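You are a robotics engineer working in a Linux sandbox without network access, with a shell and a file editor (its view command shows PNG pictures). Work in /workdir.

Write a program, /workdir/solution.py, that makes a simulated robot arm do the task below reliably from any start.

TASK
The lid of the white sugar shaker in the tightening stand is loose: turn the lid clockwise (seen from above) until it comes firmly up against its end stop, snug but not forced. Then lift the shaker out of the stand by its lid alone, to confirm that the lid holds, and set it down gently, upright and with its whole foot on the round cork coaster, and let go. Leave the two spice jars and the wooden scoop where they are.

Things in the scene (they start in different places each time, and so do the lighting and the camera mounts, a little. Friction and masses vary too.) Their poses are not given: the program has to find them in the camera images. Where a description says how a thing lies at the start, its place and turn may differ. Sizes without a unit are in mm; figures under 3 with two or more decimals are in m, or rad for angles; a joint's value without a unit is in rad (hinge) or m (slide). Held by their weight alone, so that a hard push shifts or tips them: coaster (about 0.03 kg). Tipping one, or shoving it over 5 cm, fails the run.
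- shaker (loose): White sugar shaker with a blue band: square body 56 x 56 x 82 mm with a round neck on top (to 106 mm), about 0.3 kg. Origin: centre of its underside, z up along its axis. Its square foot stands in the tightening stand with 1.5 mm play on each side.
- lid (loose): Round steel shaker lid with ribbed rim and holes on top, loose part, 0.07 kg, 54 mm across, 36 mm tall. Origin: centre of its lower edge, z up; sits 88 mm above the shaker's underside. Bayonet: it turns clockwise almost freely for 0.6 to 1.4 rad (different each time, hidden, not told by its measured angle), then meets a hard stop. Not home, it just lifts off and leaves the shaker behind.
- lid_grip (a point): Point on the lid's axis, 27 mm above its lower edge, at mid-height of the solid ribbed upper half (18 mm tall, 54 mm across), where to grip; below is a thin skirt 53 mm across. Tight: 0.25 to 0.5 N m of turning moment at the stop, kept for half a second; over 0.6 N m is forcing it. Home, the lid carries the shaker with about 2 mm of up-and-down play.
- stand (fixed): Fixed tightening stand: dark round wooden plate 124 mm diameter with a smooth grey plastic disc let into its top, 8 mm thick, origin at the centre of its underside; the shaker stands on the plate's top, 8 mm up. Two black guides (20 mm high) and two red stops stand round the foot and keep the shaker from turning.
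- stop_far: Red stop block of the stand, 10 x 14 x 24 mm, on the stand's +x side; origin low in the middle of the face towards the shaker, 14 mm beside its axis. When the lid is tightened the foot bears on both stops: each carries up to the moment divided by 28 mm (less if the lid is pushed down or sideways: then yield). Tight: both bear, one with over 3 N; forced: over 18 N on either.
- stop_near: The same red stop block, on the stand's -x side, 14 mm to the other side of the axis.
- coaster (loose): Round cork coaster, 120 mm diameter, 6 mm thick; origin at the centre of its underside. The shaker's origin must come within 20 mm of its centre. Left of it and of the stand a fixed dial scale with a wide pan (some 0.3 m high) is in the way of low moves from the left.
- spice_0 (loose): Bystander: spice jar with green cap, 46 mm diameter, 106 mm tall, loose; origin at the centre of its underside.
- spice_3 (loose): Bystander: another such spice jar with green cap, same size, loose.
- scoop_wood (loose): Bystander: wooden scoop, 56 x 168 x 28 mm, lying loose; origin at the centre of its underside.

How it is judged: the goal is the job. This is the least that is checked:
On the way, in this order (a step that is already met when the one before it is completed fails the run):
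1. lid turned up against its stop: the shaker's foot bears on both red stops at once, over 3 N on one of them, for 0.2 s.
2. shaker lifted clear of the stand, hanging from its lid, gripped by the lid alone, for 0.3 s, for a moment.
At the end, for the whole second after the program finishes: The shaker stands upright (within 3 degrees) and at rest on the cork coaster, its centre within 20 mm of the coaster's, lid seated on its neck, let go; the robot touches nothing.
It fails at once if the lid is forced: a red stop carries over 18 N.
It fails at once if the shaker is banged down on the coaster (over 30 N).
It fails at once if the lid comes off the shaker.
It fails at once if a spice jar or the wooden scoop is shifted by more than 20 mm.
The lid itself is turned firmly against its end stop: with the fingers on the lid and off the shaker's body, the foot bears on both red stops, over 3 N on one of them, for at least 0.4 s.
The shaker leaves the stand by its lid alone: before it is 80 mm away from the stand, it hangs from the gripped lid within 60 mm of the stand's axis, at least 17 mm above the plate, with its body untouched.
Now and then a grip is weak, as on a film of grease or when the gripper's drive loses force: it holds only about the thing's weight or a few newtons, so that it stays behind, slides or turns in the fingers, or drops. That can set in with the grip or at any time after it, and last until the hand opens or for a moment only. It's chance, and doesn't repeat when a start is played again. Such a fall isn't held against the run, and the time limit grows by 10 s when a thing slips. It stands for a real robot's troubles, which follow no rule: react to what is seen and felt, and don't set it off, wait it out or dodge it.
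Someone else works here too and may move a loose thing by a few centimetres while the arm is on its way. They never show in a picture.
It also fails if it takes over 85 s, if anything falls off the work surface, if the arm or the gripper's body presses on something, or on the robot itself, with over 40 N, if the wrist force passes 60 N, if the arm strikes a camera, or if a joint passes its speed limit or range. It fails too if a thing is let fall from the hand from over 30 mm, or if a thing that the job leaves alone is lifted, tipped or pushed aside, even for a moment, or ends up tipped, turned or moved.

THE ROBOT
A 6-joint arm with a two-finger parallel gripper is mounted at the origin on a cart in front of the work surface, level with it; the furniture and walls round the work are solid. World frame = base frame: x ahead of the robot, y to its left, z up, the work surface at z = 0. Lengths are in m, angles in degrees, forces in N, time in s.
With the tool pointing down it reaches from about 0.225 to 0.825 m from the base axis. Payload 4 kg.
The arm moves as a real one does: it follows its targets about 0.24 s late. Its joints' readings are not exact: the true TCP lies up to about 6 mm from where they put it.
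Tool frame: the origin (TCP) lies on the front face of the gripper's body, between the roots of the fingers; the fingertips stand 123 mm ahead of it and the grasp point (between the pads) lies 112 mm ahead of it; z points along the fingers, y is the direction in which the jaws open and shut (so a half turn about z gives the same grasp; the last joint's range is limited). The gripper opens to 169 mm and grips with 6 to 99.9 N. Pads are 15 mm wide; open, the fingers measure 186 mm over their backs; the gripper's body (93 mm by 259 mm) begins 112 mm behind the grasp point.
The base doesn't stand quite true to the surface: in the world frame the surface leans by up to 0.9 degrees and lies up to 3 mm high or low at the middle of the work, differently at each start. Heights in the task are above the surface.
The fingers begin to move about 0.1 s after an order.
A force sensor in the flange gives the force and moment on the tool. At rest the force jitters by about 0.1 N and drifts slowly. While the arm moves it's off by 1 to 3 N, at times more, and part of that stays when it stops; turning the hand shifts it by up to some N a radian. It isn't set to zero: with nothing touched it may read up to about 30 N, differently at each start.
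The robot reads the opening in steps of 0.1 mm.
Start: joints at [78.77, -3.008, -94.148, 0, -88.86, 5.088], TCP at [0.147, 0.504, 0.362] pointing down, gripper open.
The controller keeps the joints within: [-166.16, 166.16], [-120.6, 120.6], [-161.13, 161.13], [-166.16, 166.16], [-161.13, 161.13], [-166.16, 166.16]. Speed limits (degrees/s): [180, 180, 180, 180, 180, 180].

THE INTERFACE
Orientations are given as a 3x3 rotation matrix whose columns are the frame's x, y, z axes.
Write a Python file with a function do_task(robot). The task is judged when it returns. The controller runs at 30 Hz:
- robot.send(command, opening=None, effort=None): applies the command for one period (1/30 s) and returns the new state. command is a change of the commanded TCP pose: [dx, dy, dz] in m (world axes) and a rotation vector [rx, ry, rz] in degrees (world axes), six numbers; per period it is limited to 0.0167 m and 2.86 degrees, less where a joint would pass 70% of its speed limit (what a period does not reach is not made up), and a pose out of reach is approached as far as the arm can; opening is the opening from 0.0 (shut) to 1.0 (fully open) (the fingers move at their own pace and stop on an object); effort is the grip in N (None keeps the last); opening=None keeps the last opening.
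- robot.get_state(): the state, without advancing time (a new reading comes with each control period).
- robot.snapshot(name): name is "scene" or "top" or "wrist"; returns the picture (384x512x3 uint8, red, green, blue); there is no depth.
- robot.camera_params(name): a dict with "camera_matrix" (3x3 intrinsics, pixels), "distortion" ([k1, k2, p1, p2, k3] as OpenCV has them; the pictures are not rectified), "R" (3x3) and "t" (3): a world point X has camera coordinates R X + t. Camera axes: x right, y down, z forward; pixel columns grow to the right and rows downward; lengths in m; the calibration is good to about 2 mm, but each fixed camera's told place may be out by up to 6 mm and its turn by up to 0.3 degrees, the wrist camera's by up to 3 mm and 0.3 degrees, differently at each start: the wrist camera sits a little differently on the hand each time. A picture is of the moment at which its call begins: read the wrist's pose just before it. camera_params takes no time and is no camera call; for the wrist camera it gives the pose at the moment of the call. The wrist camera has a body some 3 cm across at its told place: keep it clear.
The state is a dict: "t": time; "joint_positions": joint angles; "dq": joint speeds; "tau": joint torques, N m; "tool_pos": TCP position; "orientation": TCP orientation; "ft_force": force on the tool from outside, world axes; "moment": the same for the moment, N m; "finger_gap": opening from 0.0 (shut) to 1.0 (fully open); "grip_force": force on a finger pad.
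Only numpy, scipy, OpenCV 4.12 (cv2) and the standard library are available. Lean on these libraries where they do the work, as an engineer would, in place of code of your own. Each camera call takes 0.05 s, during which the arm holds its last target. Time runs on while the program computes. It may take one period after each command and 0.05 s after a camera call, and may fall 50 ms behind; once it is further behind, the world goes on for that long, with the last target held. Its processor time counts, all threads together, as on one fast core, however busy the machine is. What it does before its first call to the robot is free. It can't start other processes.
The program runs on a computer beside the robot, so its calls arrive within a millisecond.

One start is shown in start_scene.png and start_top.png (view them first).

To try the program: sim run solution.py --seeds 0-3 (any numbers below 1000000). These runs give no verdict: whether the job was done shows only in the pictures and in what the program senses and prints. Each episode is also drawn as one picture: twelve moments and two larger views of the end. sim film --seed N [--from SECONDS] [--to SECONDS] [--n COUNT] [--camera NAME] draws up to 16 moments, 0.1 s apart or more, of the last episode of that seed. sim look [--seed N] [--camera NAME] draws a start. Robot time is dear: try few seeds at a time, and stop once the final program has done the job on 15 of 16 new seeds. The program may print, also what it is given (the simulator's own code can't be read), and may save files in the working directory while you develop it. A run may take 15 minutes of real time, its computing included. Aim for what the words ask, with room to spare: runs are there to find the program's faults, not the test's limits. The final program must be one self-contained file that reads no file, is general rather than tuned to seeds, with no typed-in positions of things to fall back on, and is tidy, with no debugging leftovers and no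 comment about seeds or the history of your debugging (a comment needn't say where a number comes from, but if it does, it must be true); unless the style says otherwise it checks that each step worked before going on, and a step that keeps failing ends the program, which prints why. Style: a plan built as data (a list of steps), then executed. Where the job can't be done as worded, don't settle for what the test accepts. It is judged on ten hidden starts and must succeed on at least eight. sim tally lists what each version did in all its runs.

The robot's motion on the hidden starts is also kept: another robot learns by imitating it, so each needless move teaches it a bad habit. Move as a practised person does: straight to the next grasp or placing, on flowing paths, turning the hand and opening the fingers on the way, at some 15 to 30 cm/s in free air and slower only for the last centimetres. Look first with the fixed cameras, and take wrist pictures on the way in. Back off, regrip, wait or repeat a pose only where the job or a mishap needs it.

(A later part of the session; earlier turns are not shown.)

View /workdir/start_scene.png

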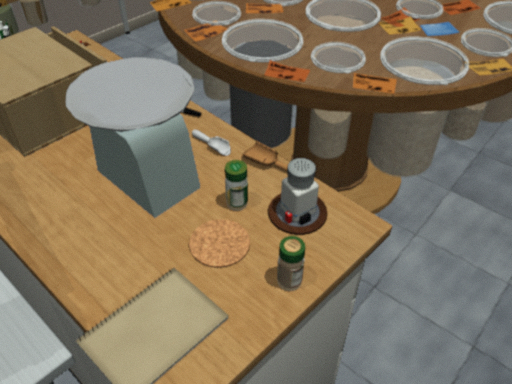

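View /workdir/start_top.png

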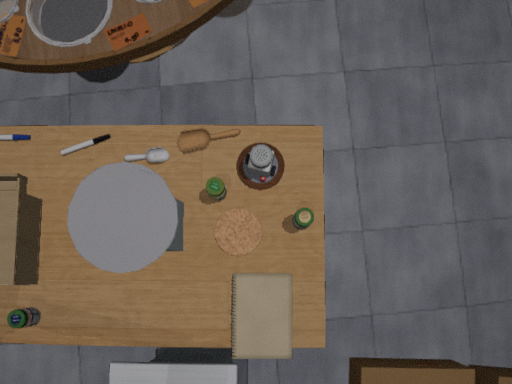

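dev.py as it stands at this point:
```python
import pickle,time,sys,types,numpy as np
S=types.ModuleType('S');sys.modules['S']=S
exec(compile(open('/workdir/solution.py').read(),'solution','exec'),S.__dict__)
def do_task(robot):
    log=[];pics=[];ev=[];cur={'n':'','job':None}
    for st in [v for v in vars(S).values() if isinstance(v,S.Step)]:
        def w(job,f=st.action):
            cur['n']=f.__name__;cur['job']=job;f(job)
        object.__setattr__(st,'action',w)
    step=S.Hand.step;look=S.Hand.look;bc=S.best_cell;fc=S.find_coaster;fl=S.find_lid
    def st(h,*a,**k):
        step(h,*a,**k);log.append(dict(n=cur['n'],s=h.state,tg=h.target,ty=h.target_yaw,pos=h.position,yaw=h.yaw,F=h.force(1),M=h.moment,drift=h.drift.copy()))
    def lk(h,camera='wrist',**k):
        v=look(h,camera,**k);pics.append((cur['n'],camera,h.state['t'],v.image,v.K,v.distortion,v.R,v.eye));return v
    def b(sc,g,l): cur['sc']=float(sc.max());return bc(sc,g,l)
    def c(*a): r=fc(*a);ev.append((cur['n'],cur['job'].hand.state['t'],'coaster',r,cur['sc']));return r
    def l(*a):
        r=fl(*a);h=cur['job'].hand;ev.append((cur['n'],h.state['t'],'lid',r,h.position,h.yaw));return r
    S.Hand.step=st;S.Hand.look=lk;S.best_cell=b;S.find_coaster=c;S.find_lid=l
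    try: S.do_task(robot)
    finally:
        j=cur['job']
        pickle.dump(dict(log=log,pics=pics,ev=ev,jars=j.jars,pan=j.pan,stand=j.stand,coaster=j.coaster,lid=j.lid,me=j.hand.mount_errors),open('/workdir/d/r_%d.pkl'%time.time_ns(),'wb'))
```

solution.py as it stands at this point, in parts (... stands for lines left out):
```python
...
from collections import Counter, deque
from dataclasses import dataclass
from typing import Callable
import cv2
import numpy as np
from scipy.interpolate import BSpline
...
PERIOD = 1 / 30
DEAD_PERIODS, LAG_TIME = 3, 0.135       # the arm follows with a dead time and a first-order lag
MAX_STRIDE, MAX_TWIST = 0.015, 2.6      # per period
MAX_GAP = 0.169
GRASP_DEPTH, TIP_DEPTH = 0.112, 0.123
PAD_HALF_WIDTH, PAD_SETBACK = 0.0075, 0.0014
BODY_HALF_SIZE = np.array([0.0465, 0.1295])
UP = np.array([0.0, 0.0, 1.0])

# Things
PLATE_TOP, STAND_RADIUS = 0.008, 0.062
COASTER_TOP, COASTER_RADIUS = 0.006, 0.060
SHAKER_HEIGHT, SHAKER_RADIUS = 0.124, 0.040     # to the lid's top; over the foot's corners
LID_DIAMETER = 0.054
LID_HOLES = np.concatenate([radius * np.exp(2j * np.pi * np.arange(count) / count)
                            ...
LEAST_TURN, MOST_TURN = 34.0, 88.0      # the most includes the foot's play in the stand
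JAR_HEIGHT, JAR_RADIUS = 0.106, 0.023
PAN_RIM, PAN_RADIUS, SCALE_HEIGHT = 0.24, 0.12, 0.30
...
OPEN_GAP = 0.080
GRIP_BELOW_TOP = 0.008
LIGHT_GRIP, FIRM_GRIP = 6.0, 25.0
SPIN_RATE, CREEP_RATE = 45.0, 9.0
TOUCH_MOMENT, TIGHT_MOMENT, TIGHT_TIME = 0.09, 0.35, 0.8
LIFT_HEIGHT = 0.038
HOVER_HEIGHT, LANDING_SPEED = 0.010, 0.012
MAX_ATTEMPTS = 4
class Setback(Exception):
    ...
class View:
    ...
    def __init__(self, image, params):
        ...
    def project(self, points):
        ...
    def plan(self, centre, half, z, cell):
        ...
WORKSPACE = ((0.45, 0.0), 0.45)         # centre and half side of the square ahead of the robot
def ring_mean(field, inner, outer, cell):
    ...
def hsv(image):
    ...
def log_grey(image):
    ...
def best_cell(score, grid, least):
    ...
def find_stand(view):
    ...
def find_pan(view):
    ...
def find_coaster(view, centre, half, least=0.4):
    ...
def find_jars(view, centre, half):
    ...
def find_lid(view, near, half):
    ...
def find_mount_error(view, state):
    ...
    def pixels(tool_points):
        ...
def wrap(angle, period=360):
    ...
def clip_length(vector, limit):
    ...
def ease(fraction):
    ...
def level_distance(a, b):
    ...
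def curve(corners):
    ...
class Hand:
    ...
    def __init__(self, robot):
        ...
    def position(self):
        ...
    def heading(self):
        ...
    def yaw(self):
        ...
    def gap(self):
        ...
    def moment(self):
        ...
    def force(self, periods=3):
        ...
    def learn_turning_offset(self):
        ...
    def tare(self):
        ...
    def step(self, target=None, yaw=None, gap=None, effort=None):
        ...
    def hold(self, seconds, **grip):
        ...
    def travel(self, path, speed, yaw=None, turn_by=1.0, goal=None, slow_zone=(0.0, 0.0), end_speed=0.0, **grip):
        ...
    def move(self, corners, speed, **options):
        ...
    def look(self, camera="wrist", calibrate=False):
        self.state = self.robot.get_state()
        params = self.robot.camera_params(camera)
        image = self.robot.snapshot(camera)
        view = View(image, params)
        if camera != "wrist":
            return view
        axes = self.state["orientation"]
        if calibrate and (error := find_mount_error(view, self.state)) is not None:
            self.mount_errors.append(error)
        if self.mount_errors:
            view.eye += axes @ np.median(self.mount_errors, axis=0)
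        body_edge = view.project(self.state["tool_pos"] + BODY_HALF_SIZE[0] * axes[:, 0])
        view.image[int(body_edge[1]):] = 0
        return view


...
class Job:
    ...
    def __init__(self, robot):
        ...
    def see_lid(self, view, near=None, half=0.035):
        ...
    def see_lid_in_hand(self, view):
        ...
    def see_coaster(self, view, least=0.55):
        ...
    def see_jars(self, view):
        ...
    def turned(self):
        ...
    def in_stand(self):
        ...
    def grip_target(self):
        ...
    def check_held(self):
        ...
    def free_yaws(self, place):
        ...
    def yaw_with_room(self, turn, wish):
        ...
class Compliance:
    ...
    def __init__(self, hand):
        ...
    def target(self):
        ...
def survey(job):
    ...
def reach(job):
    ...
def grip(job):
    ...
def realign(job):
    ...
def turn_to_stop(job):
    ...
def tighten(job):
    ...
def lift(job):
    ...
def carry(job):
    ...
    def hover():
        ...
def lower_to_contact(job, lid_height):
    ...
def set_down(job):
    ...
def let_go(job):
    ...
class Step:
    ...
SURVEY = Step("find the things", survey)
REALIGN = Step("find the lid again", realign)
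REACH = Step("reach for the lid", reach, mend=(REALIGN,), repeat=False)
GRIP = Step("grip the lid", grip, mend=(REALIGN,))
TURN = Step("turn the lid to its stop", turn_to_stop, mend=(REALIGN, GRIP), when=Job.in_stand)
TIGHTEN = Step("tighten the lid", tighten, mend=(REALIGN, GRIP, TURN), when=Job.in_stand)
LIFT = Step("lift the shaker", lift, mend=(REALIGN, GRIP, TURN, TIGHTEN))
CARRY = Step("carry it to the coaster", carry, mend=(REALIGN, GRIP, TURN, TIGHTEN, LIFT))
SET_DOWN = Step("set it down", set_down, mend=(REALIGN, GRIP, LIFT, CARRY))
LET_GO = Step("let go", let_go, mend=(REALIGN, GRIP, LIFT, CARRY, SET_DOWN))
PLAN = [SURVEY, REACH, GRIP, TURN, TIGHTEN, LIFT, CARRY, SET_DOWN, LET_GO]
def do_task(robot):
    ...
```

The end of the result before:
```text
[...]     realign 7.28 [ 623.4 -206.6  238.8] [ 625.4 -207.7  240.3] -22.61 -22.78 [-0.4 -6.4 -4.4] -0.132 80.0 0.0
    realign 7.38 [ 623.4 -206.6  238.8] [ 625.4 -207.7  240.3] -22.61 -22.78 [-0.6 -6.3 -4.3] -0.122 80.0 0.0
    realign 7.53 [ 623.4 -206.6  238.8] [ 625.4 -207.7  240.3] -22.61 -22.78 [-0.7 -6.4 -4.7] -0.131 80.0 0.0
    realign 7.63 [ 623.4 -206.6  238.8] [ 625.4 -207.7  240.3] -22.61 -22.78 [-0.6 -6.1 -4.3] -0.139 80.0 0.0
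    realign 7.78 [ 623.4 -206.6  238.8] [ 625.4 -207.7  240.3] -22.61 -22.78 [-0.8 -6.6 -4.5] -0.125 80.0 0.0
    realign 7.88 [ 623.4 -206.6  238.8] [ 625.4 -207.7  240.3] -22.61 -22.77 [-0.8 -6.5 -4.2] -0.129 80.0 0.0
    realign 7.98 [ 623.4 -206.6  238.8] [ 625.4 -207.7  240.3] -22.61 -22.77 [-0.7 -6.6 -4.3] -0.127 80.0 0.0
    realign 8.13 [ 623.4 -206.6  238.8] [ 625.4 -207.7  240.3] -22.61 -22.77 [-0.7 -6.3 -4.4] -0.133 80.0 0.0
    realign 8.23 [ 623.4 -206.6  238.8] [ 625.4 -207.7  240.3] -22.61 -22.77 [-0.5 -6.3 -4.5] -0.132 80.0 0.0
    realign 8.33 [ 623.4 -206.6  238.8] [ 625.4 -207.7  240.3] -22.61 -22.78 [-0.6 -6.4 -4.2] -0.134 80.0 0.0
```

```bash
cd /workdir; sed -i 's/self.state\["tool_pos"\] + BODY_HALF_SIZE\[0\] \* axes/self.state["tool_pos"] + BODY_SIGHT_EDGE * axes/; s/^UP = np.array/BODY_SIGHT_EDGE = 0.021                 # tool x beyond which the body no longer blocks the wrist camera\nUP = np.array/' solution.py
python3 - <<'E'
import pickle,glob
from solution import *
for fn in sorted(glob.glob('d/e_*.pkl')+glob.glob('d/f_*.pkl')):
  log,pics=pickle.load(open(fn,'rb'))
  W=[q for q in pics if q[0]=='wrist']
  n,p,im,s=W[-1];v=View(im,p);v.eye+=s['orientation']@find_mount_error(View(W[0][2],W[0][1]),W[0][3])
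  print(v.project(s['tool_pos']+.021*s['orientation'][:,0]),np.argmin(np.diff(im[250:320].mean((1,2))))+250,find_lid(v,s['tool_pos']*[1,1,0]+[0,0,.137 if 'e_' in fn else .165],.035))
E
sim run dev.py --seeds 0-2; python3 rep.py 3 se; python3 rep.py 3 l 1
```

```text
[170.4486  292.23026] 291 (array([ 0.47905031, -0.20869542,  0.13877426]), np.float64(59.4204365690968))
[160.37105 290.43286] 288 (array([ 0.62438934, -0.2088472 ,  0.13475328]), np.float64(81.68956266565151))
[171.62979 290.74243] 291 (array([ 0.43616547, -0.20786171,  0.13539051]), np.float64(32.493267629647235))
[170.56555 291.9603 ] 291 (array([ 0.47981519, -0.20788972,  0.16907044]), np.float64(169.22779551920095))
[160.24356 290.65115] 288 (array([ 0.61754215, -0.21434312,  0.16659254]), np.float64(10.185243880190678))
seed 0: ran (17.7 s)
  peaks (forces smoothed over 0.04 s; joint_speed as a share of its limit): {'wrist_N': 4.15, 'joint_speed': 0.28}
  printed:
    Done: the lid is tight and the shaker stands on the coaster.
seed 1: ran (19.92 s)
  peaks (forces smoothed over 0.04 s; joint_speed as a share of its limit): {'wrist_N': 5.22, 'joint_speed': 0.24}
  printed:
    Done: the lid is tight and the shaker stands on the coaster.
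seed 2: ran (15.02 s)
  peaks (forces smoothed over 0.04 s; joint_speed as a share of its limit): {'wrist_N': 4.32, 'joint_speed': 0.29}; upsets: ['coaster was moved 19 mm at 10.7 s']
  printed:
    Done: the lid is tight and the shaker stands on the coaster.
seed 0 drawn, picture: /workdir/pics/film_25_0.png
seed 1 drawn, picture: /workdir/pics/film_25_1.png
seed 2 drawn, picture: /workdir/pics/film_25_2.png
3 run
== 0 stand [ 436.2 -207.6] final off 4.2 T 13.7
  reach         t0.1 +4.2 yaw 73.6..-57.2 Mmax 0.04 Mend 0.04 Fxy 6.2 Fz -16.3..-11.6 [ 436.5 -207.1  137.9]
  grip          t4.3 +0.6 yaw -57.2..-57.2 Mmax 0.04 Mend 0.01 Fxy 3.4 Fz -14.2..0.7 [ 436.4 -206.9  126.5]
  turn_to_stop  t4.9 +2.7 yaw -57.2..-103.5 Mmax 0.18 Mend 0.18 Fxy 1.5 Fz -1.5..3.0 [ 436.2 -207.   127.5]
  tighten       t7.6 +1.4 yaw -103.7..-103.6 Mmax 0.36 Mend 0.19 Fxy 0.9 Fz -2.9..-1.9 [ 436.3 -207.1  127.5]
  lift          t9.1 +0.9 yaw -103.5..-102.9 Mmax 0.17 Mend 0.03 Fxy 1.1 Fz -5.3..-1.1 [ 436.8 -207.4  163.4]
  carry         t10.1 +1.4 yaw -102.9..-102.9 Mmax 0.04 Mend 0.03 Fxy 2.8 Fz -4.9..-2.2 [ 629.7 -215.3  145.9]
  set_down      t11.5 +0.9 yaw -102.9..-102.8 Mmax 0.04 Mend 0.03 Fxy 1.1 Fz -4.4..-0.5 [ 640.3 -216.7  125.7]
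  let_go        t12.5 +1.2 yaw -102.8..-102.9 Mmax 0.04 Mend 0.02 Fxy 1.2 Fz -2.2..2.8 [ 639.8 -216.7  187.1]
    survey 0.0 coaster [ 620. -210.] 0.78
    reach 3.0 lid ('[ 436.8 -207.7  135.9]', '[  17.8  -45.4 -187.5]', '85.1')
    reach 3.3 lid ('[ 436.3 -207.6  135.8]', '[  -0.3    0.3 -131.2]', '89.8')
    reach 3.6 lid ('[ 436.2 -207.6  135.4]', '[ -0.9   2.1 -66.9]', '90.1')
    grip 4.5 lid ('[ 436.2 -208.1  136. ]', '[-0.1 -1.1  7.8]', '89.9')
    turn_to_stop 7.1 lid ('[ 435.8 -207.6  135.9]', '[-0.2 -0.7  8.8]', '89.9')
    tighten 8.6 lid ('[ 435.9 -207.8  136.8]', '[-0.4 -0.8  9.3]', '89.8')
    lift 9.7 coaster [ 606. -212.] 0.68
    lift 10.0 lid ('[ 436.4 -208.1  172.3]', '[-0.3 -0.8  9. ]', '89.7')
    carry 10.6 lid ('[ 477.3 -209.3  173.9]', '[-0.3 -0.8  9.1]', '89.7')
    carry 10.6 coaster [ 620. -208.] 0.83
    carry 10.9 lid ('[ 528.6 -209.6  173.6]', '[-0.3 -0.8  9.1]', '89.6')
    carry 10.9 coaster [ 638. -218.] 0.79
    carry 11.2 lid ('[ 600.9 -212.6  169.9]', '[-0.4 -0.9  9.4]', '89.7')
    carry 11.2 coaster [ 640. -218.] 0.40
    let_go 13.7 coaster [ 636. -216.] 0.39
    let_go 13.7 lid ('[ 640.  -217.5  134.9]', '[  0.2  -0.9 -52.2]', '90.3')
== 1 stand [ 624.9 -209.3] final off 3.1 T 18.6
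  reach         t0.1 +4.5 yaw 73.8..-22.8 Mmax -0.09 Mend -0.14 Fxy 10.3 Fz -6.1..-2.0 [ 625.6 -208.1  140.7]
  grip          t4.6 +0.6 yaw -22.8..-22.7 Mmax 0.01 Mend 0.00 Fxy 7.3 Fz -4.5..1.2 [ 625.6 -208.   131.1]
  turn_to_stop  t5.2 +5.1 yaw -22.7..-90.5 Mmax 0.14 Mend 0.13 Fxy 1.5 Fz -1.8..2.3 [ 625.7 -208.6  132.3]
  tighten       t10.3 +3.5 yaw -90.7..-93.2 Mmax 0.34 Mend 0.19 Fxy 2.2 Fz -2.1..-0.2 [ 625.7 -208.5  132.3]
  lift          t13.8 +1.0 yaw -93.1..-92.5 Mmax 0.17 Mend 0.12 Fxy 1.8 Fz -6.1..-0.9 [ 625.7 -208.4  168.6]
  carry         t14.9 +1.5 yaw -92.5..-92.3 Mmax 0.13 Mend 0.12 Fxy 3.9 Fz -6.2..-4.0 [ 466.6 -130.9  152.7]
  set_down      t16.4 +1.0 yaw -92.4..-92.5 Mmax 0.12 Mend 0.12 Fxy 1.3 Fz -5.7..-0.6 [ 459.1 -129.6  131.2]
  let_go        t17.4 +1.2 yaw -92.5..-92.5 Mmax 0.13 Mend 0.12 Fxy 1.5 Fz -1.9..4.2 [ 458.7 -129.4  192.4]
    survey 0.0 coaster [ 454. -120.] 0.81
    reach 3.2 lid ('[ 625.1 -207.6  136.8]', '[  36.3  -43.7 -187.2]', '102.5')
    reach 3.6 lid ('[ 624.9 -208.6  139. ]', '[   4.2   -2.  -128.7]', '104.9')
    reach 4.0 lid ('[ 624.9 -209.3  139.7]', '[ -1.4   0.7 -60.1]', '104.7')
    grip 4.8 lid ('[ 624.7 -209.6  138.5]', '[-0.9 -1.5  6.1]', '104.4')
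    turn_to_stop 7.4 lid ('[ 624.4 -208.2  138.7]', '[-0.5  0.   7.2]', '104.2')
    tighten 13.3 lid ('[ 625.  -208.2  139.3]', '[-0.4  0.3  6.9]', '104.3')
    lift 14.5 coaster [ 458. -134.] 0.95
    lift 14.8 lid ('[ 625.3 -208.1  175.5]', '[-0.4  0.3  7. ]', '104.2')
    carry 15.5 lid ('[ 578.  -186.9  177.5]', '[-0.4  0.4  6.9]', '104.2')
    carry 15.5 coaster [ 462. -132.] 0.73
    carry 15.8 lid ('[ 537.1 -167.4  177.4]', '[-0.3  0.4  6.8]', '104.2')
    carry 15.8 coaster [ 460. -128.] 0.69
    carry 16.1 lid ('[ 486.9 -141.5  173.5]', '[-0.3  0.4  6.9]', '104.2')
    carry 16.1 coaster [ 458. -128.] 0.39
    let_go 18.6 coaster [ 462. -128.] 0.35
    let_go 18.6 lid ('[ 458.9 -128.7  138.1]', '[  0.2   0.7 -54.3]', '103.9')
== 2 stand [ 479.4 -207.8] final off 9.5 T 16.4
  reach         t0.1 +4.2 yaw 73.7..-49.0 Mmax -0.00 Mend -0.00 Fxy 13.0 Fz -17.9..-13.6 [ 479.6 -207.1  141. ]
  grip          t4.4 +0.6 yaw -49.0..-48.9 Mmax 0.01 Mend 0.01 Fxy 6.8 Fz -17.0..0.7 [ 479.5 -206.9  129.7]
  turn_to_stop  t5.0 +5.4 yaw -48.9..-119.1 Mmax 0.22 Mend 0.22 Fxy 1.4 Fz -1.5..2.9 [ 478.9 -207.   131. ]
  tighten       t10.4 +1.4 yaw -119.3..-119.0 Mmax 0.39 Mend 0.19 Fxy 1.7 Fz -1.2..0.3 [ 479.3 -207.1  131. ]
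  lift          t11.8 +1.0 yaw -118.9..-118.3 Mmax 0.18 Mend 0.04 Fxy 1.4 Fz -5.1..-0.8 [ 480.  -207.2  167.7]
  carry         t12.9 +1.4 yaw -118.3..-118.3 Mmax 0.04 Mend 0.04 Fxy 2.3 Fz -4.4..-2.0 [ 642.5 -225.9  147.3]
  set_down      t14.3 +0.9 yaw -118.3..-118.3 Mmax 0.05 Mend 0.04 Fxy 1.1 Fz -3.7..-0.3 [ 648.7 -227.   129. ]
  let_go        t15.2 +1.2 yaw -118.3..-118.3 Mmax 0.05 Mend 0.03 Fxy 1.6 Fz -1.9..1.4 [ 648.4 -226.9  190.5]
    survey 0.0 coaster [ 640. -228.] 0.92
    reach 3.0 lid ('[ 480.3 -206.5  138.7]', '[  21.   -39.8 -184.6]', '104.6')
    reach 3.4 lid ('[ 479.8 -207.3  138.7]', '[   0.     1.6 -129.2]', '108.5')
    reach 3.7 lid ('[ 479.4 -207.8  138.6]', '[ -1.8   1.  -66.1]', '108.7')
    grip 4.6 lid ('[ 479.2 -208.9  140. ]', '[-0.3 -1.9  8.7]', '108.5')
    turn_to_stop 7.2 lid ('[ 478.9 -208.3  140.6]', '[-0.2 -1.3 10.3]', '108.3')
    turn_to_stop 8.8 lid ('[ 478.8 -208.4  141.2]', '[-0.5 -1.2 10.3]', '108.3')
    tighten 11.3 lid ('[ 478.4 -208.   141.1]', '[-0.7 -1.  10.2]', '108.5')
    lift 12.5 coaster [ 636. -230.] 0.84
    lift 12.8 lid ('[ 479.2 -208.3  178.1]', '[-0.8 -1.1 10.4]', '108.4')
    carry 13.3 lid ('[ 509.2 -212.4  179.7]', '[-0.7 -1.1 10.3]', '108.3')
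    carry 13.3 coaster [ 644. -228.] 0.64
    carry 13.7 lid ('[ 563.6 -219.   179.3]', '[-0.7 -1.1 10.2]', '108.4')
    carry 13.7 coaster [ 648. -228.] 0.45
    carry 14.0 lid ('[ 619.1 -224.9  175. ]', '[-0.8 -1.1 10.2]', '108.4')
    carry 14.0 coaster None 0.27
    let_go 16.4 coaster [ 640. -224.] 0.40
    let_go 16.4 lid ('[ 648.5 -228.2  137.5]', '[  0.1  -1.3 -53. ]', '109.6')
== 0 stand [ 624.9 -209.3] final off 3.1 T 18.6
    turn_to_stop 10.07 [ 623.5 -207.4  130.7] [ 625.8 -208.6  132.3] -90.30 -88.29 [ 0.6 -0.1 -1.3] 0.130 53.0 6.0
    turn_to_stop 10.10 [ 623.5 -207.4  130.7] [ 625.8 -208.6  132.3] -90.60 -88.61 [ 0.5 -0.1 -1.2] 0.118 53.0 6.0
    turn_to_stop 10.13 [ 623.5 -207.4  130.7] [ 625.8 -208.6  132.3] -90.90 -88.93 [ 0.4 -0.3 -0.8] 0.125 53.0 6.0
    turn_to_stop 10.17 [ 623.5 -207.4  130.7] [ 625.8 -208.6  132.3] -91.20 -89.24 [ 0.5 -0.1 -0.4] 0.123 53.0 6.0
    turn_to_stop 10.20 [ 623.5 -207.4  130.7] [ 625.7 -208.6  132.3] -91.50 -89.55 [ 0.9 -0.2 -0.7] 0.131 53.0 6.0
    turn_to_stop 10.23 [ 623.5 -207.4  130.7] [ 625.7 -208.6  132.3] -91.80 -89.86 [ 0.5 -0.4 -0.8] 0.135 53.0 6.0
    turn_to_stop 10.27 [ 623.5 -207.4  130.7] [ 625.7 -208.6  132.3] -92.10 -90.17 [ 0.8 -0.1 -1. ] 0.141 53.0 6.0
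    turn_to_stop 10.30 [ 623.5 -207.4  130.7] [ 625.7 -208.6  132.3] -90.88 -90.47 [ 0.8 -0.1 -1.1] 0.134 53.0 6.0
    tighten 10.33 [ 623.5 -207.4  130.7] [ 625.7 -208.6  132.3] -90.88 -90.72 [ 0.6  0.2 -1.2] 0.132 53.0 6.0
    tighten 10.37 [ 623.5 -207.4  130.7] [ 625.7 -208.6  132.3] -90.88 -90.87 [ 0.4  0.1 -1. ] 0.138 53.0 6.0
    tighten 10.40 [ 623.5 -207.4  130.7] [ 625.7 -208.6  132.3] -90.88 -90.96 [ 0.6  0.4 -0.9] 0.130 53.0 6.0
    tighten 10.43 [ 623.5 -207.4  130.7] [ 625.7 -208.6  132.3] -90.88 -91.02 [ 0.6  0.3 -0.5] 0.132 53.0 6.0
    tighten 10.47 [ 623.5 -207.4  130.7] [ 625.7 -208.6  132.3] -90.93 -91.05 [ 0.5 -0.  -0.9] 0.130 52.6 25.0
    tighten 10.50 [ 623.5 -207.4  130.7] [ 625.7 -208.6  132.3] -90.98 -91.06 [ 0.5  0.1 -0.8] 0.134 52.6 25.0
    tighten 10.53 [ 623.5 -207.4  130.7] [ 625.7 -208.6  132.3] -91.03 -91.08 [ 0.8  0.  -1.1] 0.138 52.6 25.0
    tighten 10.57 [ 623.5 -207.4  130.7] [ 625.7 -208.6  132.3] -91.08 -91.10 [ 0.5  0.2 -1. ] 0.142 52.6 25.0
    tighten 10.60 [ 623.5 -207.4  130.7] [ 625.7 -208.6  132.3] -91.13 -91.11 [ 0.8  0.  -0.9] 0.140 52.6 25.0
    tighten 10.63 [ 623.5 -207.4  130.7] [ 625.7 -208.6  132.3] -91.18 -91.14 [ 0.6  0.2 -1. ] 0.135 52.6 25.0
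    tighten 10.67 [ 623.5 -207.4  130.7] [ 625.7 -208.6  132.3] -91.23 -91.16 [ 0.5  0.3 -0.7] 0.135 52.6 25.0
    tighten 10.70 [ 623.5 -207.4  130.7] [ 625.7 -208.6  132.3] -91.28 -91.19 [ 0.6  0.2 -0.7] 0.138 52.6 25.0
    tighten 10.73 [ 623.5 -207.4  130.7] [ 625.7 -208.6  132.3] -91.33 -91.23 [ 0.7  0.1 -0.8] 0.142 52.6 25.0
    tighten 10.83 [ 623.5 -207.4  130.7] [ 625.7 -208.6  132.3] -91.48 -91.34 [ 0.8  0.1 -1.1] 0.144 52.6 25.0
    tighten 10.93 [ 623.5 -207.4  130.7] [ 625.7 -208.6  132.3] -91.62 -91.47 [ 0.7  0.1 -1. ] 0.141 52.6 25.0
    tighten 11.03 [ 623.5 -207.4  130.7] [ 625.7 -208.6  132.3] -91.77 -91.61 [ 0.9  0.6 -0.8] 0.144 52.6 25.0
    tighten 11.13 [ 623.6 -207.4  130.7] [ 625.7 -208.6  132.3] -91.91 -91.76 [ 0.8  0.5 -0.8] 0.147 52.6 25.0
    tighten 11.23 [ 623.6 -207.4  130.7] [ 625.7 -208.6  132.3] -92.05 -91.90 [ 0.7  0.1 -0.9] 0.151 52.6 25.0
    tighten 11.33 [ 623.6 -207.4  130.7] [ 625.6 -208.5  132.3] -92.19 -92.04 [ 0.7  0.3 -1.1] 0.151 52.6 25.0
    tighten 11.43 [ 623.6 -207.4  130.7] [ 625.6 -208.5  132.3] -92.33 -92.18 [ 0.5  0.2 -1.2] 0.153 52.6 25.0
    tighten 11.53 [ 623.6 -207.4  130.7] [ 625.5 -208.5  132.3] -92.47 -92.33 [ 1.  -0.1 -1. ] 0.154 52.6 25.0
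    tighten 11.63 [ 623.6 -207.4  130.7] [ 625.5 -208.5  132.3] -92.61 -92.47 [ 0.7  0.2 -1. ] 0.149 52.6 25.0
    tighten 11.73 [ 623.6 -207.4  130.7] [ 625.4 -208.5  132.3] -92.75 -92.61 [ 0.7  0.  -1.5] 0.149 52.6 25.0
    tighten 11.83 [ 623.6 -207.4  130.7] [ 625.3 -208.5  132.3] -92.88 -92.74 [ 0.5 -0.  -1.2] 0.157 52.6 25.0
    tighten 11.93 [ 623.6 -207.4  130.7] [ 625.3 -208.5  132.3] -93.02 -92.88 [ 0.7 -0.2 -1.3] 0.160 52.6 25.0
    tighten 12.03 [ 623.6 -207.4  130.7] [ 625.3 -208.5  132.3] -93.14 -93.01 [ 0.9 -0.3 -1.6] 0.182 52.6 25.0
    tighten 12.13 [ 623.7 -207.4  130.6] [ 625.3 -208.4  132.3] -93.26 -93.14 [ 0.4 -0.3 -1.9] 0.204 52.6 25.0
    tighten 12.23 [ 623.7 -207.4  130.6] [ 625.3 -208.5  132.3] -93.36 -93.26 [ 0.4 -0.1 -1.8] 0.221 52.6 25.0
    tighten 12.33 [ 623.7 -207.4  130.5] [ 625.2 -208.5  132.3] -93.44 -93.37 [ 0.6 -0.5 -1.6] 0.253 52.6 25.0
    tighten 12.43 [ 623.7 -207.4  130.4] [ 625.3 -208.4  132.3] -93.51 -93.47 [ 0.4 -0.6 -1.5] 0.264 52.6 25.0
    tighten 12.53 [ 623.7 -207.4  130.4] [ 625.3 -208.5  132.3] -93.56 -93.56 [ 0.3 -0.3 -1.6] 0.286 52.6 25.0
    tighten 12.63 [ 623.7 -207.4  130.4] [ 625.2 -208.5  132.3] -93.60 -93.63 [ 0.3 -0.2 -1.1] 0.301 52.6 25.0
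    tighten 12.73 [ 623.7 -207.4  130.4] [ 625.2 -208.5  132.3] -93.63 -93.69 [ 0.2 -0.2 -1.2] 0.313 52.6 25.0
    tighten 12.83 [ 623.7 -207.4  130.4] [ 625.3 -208.5  132.3] -93.66 -93.74 [ 0.2 -0.3 -1.5] 0.324 52.6 25.0
    tighten 12.93 [ 623.7 -207.4  130.4] [ 625.3 -208.5  132.3] -93.68 -93.78 [-0.1  0.1 -1.4] 0.332 52.6 25.0
    tighten 13.03 [ 623.7 -207.4  130.3] [ 625.3 -208.5  132.3] -93.69 -93.81 [-0.3  0.  -1. ] 0.337 52.6 25.0
    tighten 13.13 [ 623.7 -207.4  130.3] [ 625.3 -208.5  132.3] -93.70 -93.83 [-0.7 -0.2 -0.6] 0.338 52.6 25.0
    tighten 13.23 [ 623.6 -207.4  130.3] [ 625.3 -208.5  132.3] -93.71 -93.85 [-1.1  0.1 -0.8] 0.332 52.6 25.0
    tighten 13.38 [ 623.6 -207.4  130.3] [ 625.4 -208.5  132.3] -93.62 -93.87 [-1.3  0.6 -0.5] 0.337 52.6 25.0
    tighten 13.48 [ 623.6 -207.4  130.3] [ 625.4 -208.5  132.3] -93.32 -93.87 [-1.5  0.2 -0.5] 0.328 52.6 25.0
    tighten 13.58 [ 623.6 -207.4  130.3] [ 625.4 -208.5  132.3] -93.02 -93.75 [-2.1  0.3 -0.4] 0.292 52.6 25.0
    tighten 13.68 [ 623.6 -207.4  130.3] [ 625.5 -208.5  132.3] -92.72 -93.53 [-1.5  0.5 -0.5] 0.242 52.6 25.0
    tighten 13.78 [ 623.6 -207.4  130.3] [ 625.6 -208.5  132.3] -92.42 -93.27 [-1.6  0.8 -0.8] 0.202 52.6 25.0
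    lift 13.88 [ 623.6 -207.4  132.1] [ 625.8 -208.5  132.3] -92.32 -92.99 [-1.1  0.8 -0.9] 0.165 52.6 25.0
    lift 13.98 [ 623.6 -207.4  138.6] [ 625.8 -208.5  132.3] -92.32 -92.77 [-1.1  1.  -1. ] 0.135 52.6 25.0
    lift 14.08 [ 623.6 -207.4  145.6] [ 625.6 -208.4  133.6] -92.32 -92.63 [ 0.1  0.5 -5.3] 0.142 52.6 24.9
    lift 14.18 [ 623.6 -207.4  152.6] [ 625.4 -208.3  137. ] -92.32 -92.56 [ 1.6 -0.1 -5.2] 0.118 52.6 24.9
    lift 14.28 [ 623.6 -207.4  159.6] [ 625.3 -208.3  143.2] -92.32 -92.52 [-0.5  0.6 -5.2] 0.112 52.6 24.9
    lift 14.38 [ 623.6 -207.4  165.6] [ 625.6 -208.4  150.8] -92.32 -92.50 [-0.2  0.2 -4.9] 0.115 52.6 24.9
    lift 14.48 [ 623.6 -207.4  168.3] [ 625.7 -208.4  158.1] -92.32 -92.49 [-0.5  0.8 -5.4] 0.118 52.6 24.9
    lift 14.63 [ 623.6 -207.4  168.3] [ 625.9 -208.5  165.7] -92.32 -92.48 [ 0.7  0.6 -4.7] 0.116 52.6 24.9
    lift 14.73 [ 623.6 -207.4  168.3] [ 625.8 -208.4  167.8] -92.32 -92.48 [ 0.3  0.6 -4.7] 0.118 52.6 24.9
    carry 14.88 [ 623.2 -207.1  168.3] [ 625.6 -208.4  169.1] -92.32 -92.48 [ 0.6  0.8 -5. ] 0.113 52.6 24.9
    carry 14.98 [ 616.1 -204.   168.2] [ 625.5 -208.4  169.8] -92.32 -92.48 [ 0.5  0.4 -6. ] 0.122 52.6 24.9
    carry 15.08 [ 604.8 -199.   167.9] [ 625.  -207.8  171.7] -92.32 -92.45 [ 3.  -0.6 -4.2] 0.122 52.6 24.9
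    carry 15.18 [ 588.9 -192.   167.5] [ 617.5 -204.8  171.3] -92.32 -92.47 [ 1.5 -0.2 -5.5] 0.116 52.6 24.9
    carry 15.28 [ 572.3 -184.7  167.1] [ 606.6 -200.   170.6] -92.32 -92.47 [ 0.9  0.8 -5.4] 0.122 52.6 24.9
    carry 15.38 [ 555.7 -177.3  167. ] [ 593.3 -194.   170.5] -92.32 -92.47 [ 1.7 -0.6 -4.8] 0.125 52.6 24.9
    carry 15.48 [ 539.1 -170.   166.9] [ 578.3 -187.3  170.6] -92.32 -92.47 [ 0.8 -0.3 -4.5] 0.124 52.6 24.9
    carry 15.63 [ 520.  -159.1  166.8] [ 555.2 -177.   170.7] -92.32 -92.44 [ 0.5  0.1 -5.5] 0.127 52.6 24.9
    carry 15.73 [ 505.  -151.7  166.5] [ 542.2 -170.3  170.6] -92.32 -92.47 [ 0.9  1.1 -5.7] 0.124 52.6 24.9
    carry 15.88 [ 483.5 -140.4  164.7] [ 519.4 -158.8  170.5] -92.32 -92.45 [-3.5  1.7 -4. ] 0.124 52.6 24.9
    carry 15.98 [ 471.4 -133.9  160.1] [ 506.4 -152.   169.8] -92.32 -92.49 [ 0.7 -0.4 -4.5] 0.124 52.6 24.9
    carry 16.08 [ 463.3 -130.   153. ] [ 492.2 -144.3  167.7] -92.32 -92.47 [ 0.4 -0.7 -4.9] 0.128 52.6 24.9
    carry 16.23 [ 457.9 -128.   142.9] [ 474.9 -134.6  161. ] -92.32 -92.34 [-0.8  1.2 -4.6] 0.121 52.6 24.9
    carry 16.33 [ 456.7 -128.   138.4] [ 468.4 -131.5  155. ] -92.32 -92.31 [ 0.3  1.2 -4.3] 0.124 52.6 24.9
    set_down 16.43 [ 456.5 -128.1  136.8] [ 463.7 -130.1  148.4] -92.32 -92.37 [ 0.2  0.5 -4.9] 0.120 52.6 24.9
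    set_down 16.53 [ 456.5 -128.1  135.6] [ 461.  -129.5  143.5] -92.32 -92.42 [-0.1  1.2 -5.3] 0.121 52.6 24.9
    set_down 16.63 [ 456.5 -128.1  134.4] [ 459.6 -129.3  140.4] -92.32 -92.45 [ 0.3  1.1 -5. ] 0.121 52.6 24.9
    set_down 16.73 [ 456.5 -128.1  133.2] [ 459.1 -129.2  138.3] -92.32 -92.47 [ 0.4  0.4 -4.4] 0.117 52.6 24.9
    set_down 16.83 [ 456.5 -128.1  132. ] [ 458.8 -129.5  136.8] -92.32 -92.51 [ 0.3  0.5 -5.2] 0.117 52.6 24.9
    set_down 16.93 [ 456.5 -128.1  130.8] [ 458.5 -129.6  135.5] -92.32 -92.53 [ 0.5  0.8 -4.7] 0.117 52.6 24.9
    set_down 17.03 [ 456.5 -128.1  129.6] [ 458.6 -129.6  134.5] -92.32 -92.53 [ 0.7  0.1 -4.4] 0.115 52.6 24.9
    set_down 17.13 [ 456.5 -128.1  128.4] [ 458.5 -129.9  133.5] -92.32 -92.57 [ 0.   0.7 -4.4] 0.107 52.6 24.9
    set_down 17.23 [ 456.5 -128.1  127.2] [ 458.8 -129.8  132.7] -92.32 -92.56 [ 0.7  0.9 -2.1] 0.110 52.6 25.0
    set_down 17.33 [ 456.5 -128.1  126. ] [ 459.2 -129.7  131.7] -92.32 -92.53 [ 0.2  0.4 -1.2] 0.118 52.6 25.0
    let_go 17.43 [ 456.5 -128.1  127.7] [ 459.  -129.5  130.7] -92.32 -92.51 [0.4 0.8 3.4] 0.125 52.6 25.0
    let_go 17.53 [ 456.5 -128.1  127.7] [ 458.9 -129.4  130.1] -92.32 -92.51 [ 0.9  0.5 -0.6] 0.129 61.1 0.0
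    let_go 17.63 [ 456.5 -128.1  127.7] [ 458.6 -129.3  129.5] -92.32 -92.50 [ 0.5  0.7 -0.3] 0.120 77.1 0.0
    let_go 17.73 [ 456.5 -128.1  129.4] [ 458.5 -129.3  129.3] -92.32 -92.50 [ 0.5  0.7 -0.3] 0.121 79.6 0.0
    let_go 17.83 [ 456.5 -128.1  136.9] [ 458.5 -129.3  129.3] -92.32 -92.50 [ 0.3  0.9 -0.3] 0.115 79.9 0.0
    let_go 17.93 [ 456.5 -128.1  149.8] [ 457.6 -129.1  130.3] -92.32 -92.50 [ 0.4  1.3 -1.7] 0.110 80.0 0.0
    let_go 18.03 [ 456.5 -128.1  164.7] [ 456.6 -129.   137.6] -92.32 -92.51 [ 0.4  1.1 -1.5] 0.120 80.0 0.0
    let_go 18.13 [ 456.5 -128.1  177. ] [ 457.6 -129.3  149.4] -92.32 -92.51 [ 0.6  0.9 -0.8] 0.124 80.0 0.0
    let_go 18.23 [ 456.5 -128.1  186.5] [ 458.4 -129.5  162.2] -92.32 -92.51 [ 0.4  0.6 -0. ] 0.118 80.0 0.0
    let_go 18.33 [ 456.5 -128.1  193.4] [ 458.7 -129.4  173.9] -92.32 -92.50 [ 1.   0.6 -0.4] 0.107 80.0 0.0
    let_go 18.43 [ 456.5 -128.1  197.3] [ 458.8 -129.4  183.5] -92.32 -92.49 [ 0.3  0.4 -0.3] 0.113 80.0 0.0
    let_go 18.53 [ 456.5 -128.1  197.7] [ 458.7 -129.4  190.7] -92.32 -92.48 [0.3 0.5 0.6] 0.117 80.0 0.0
```

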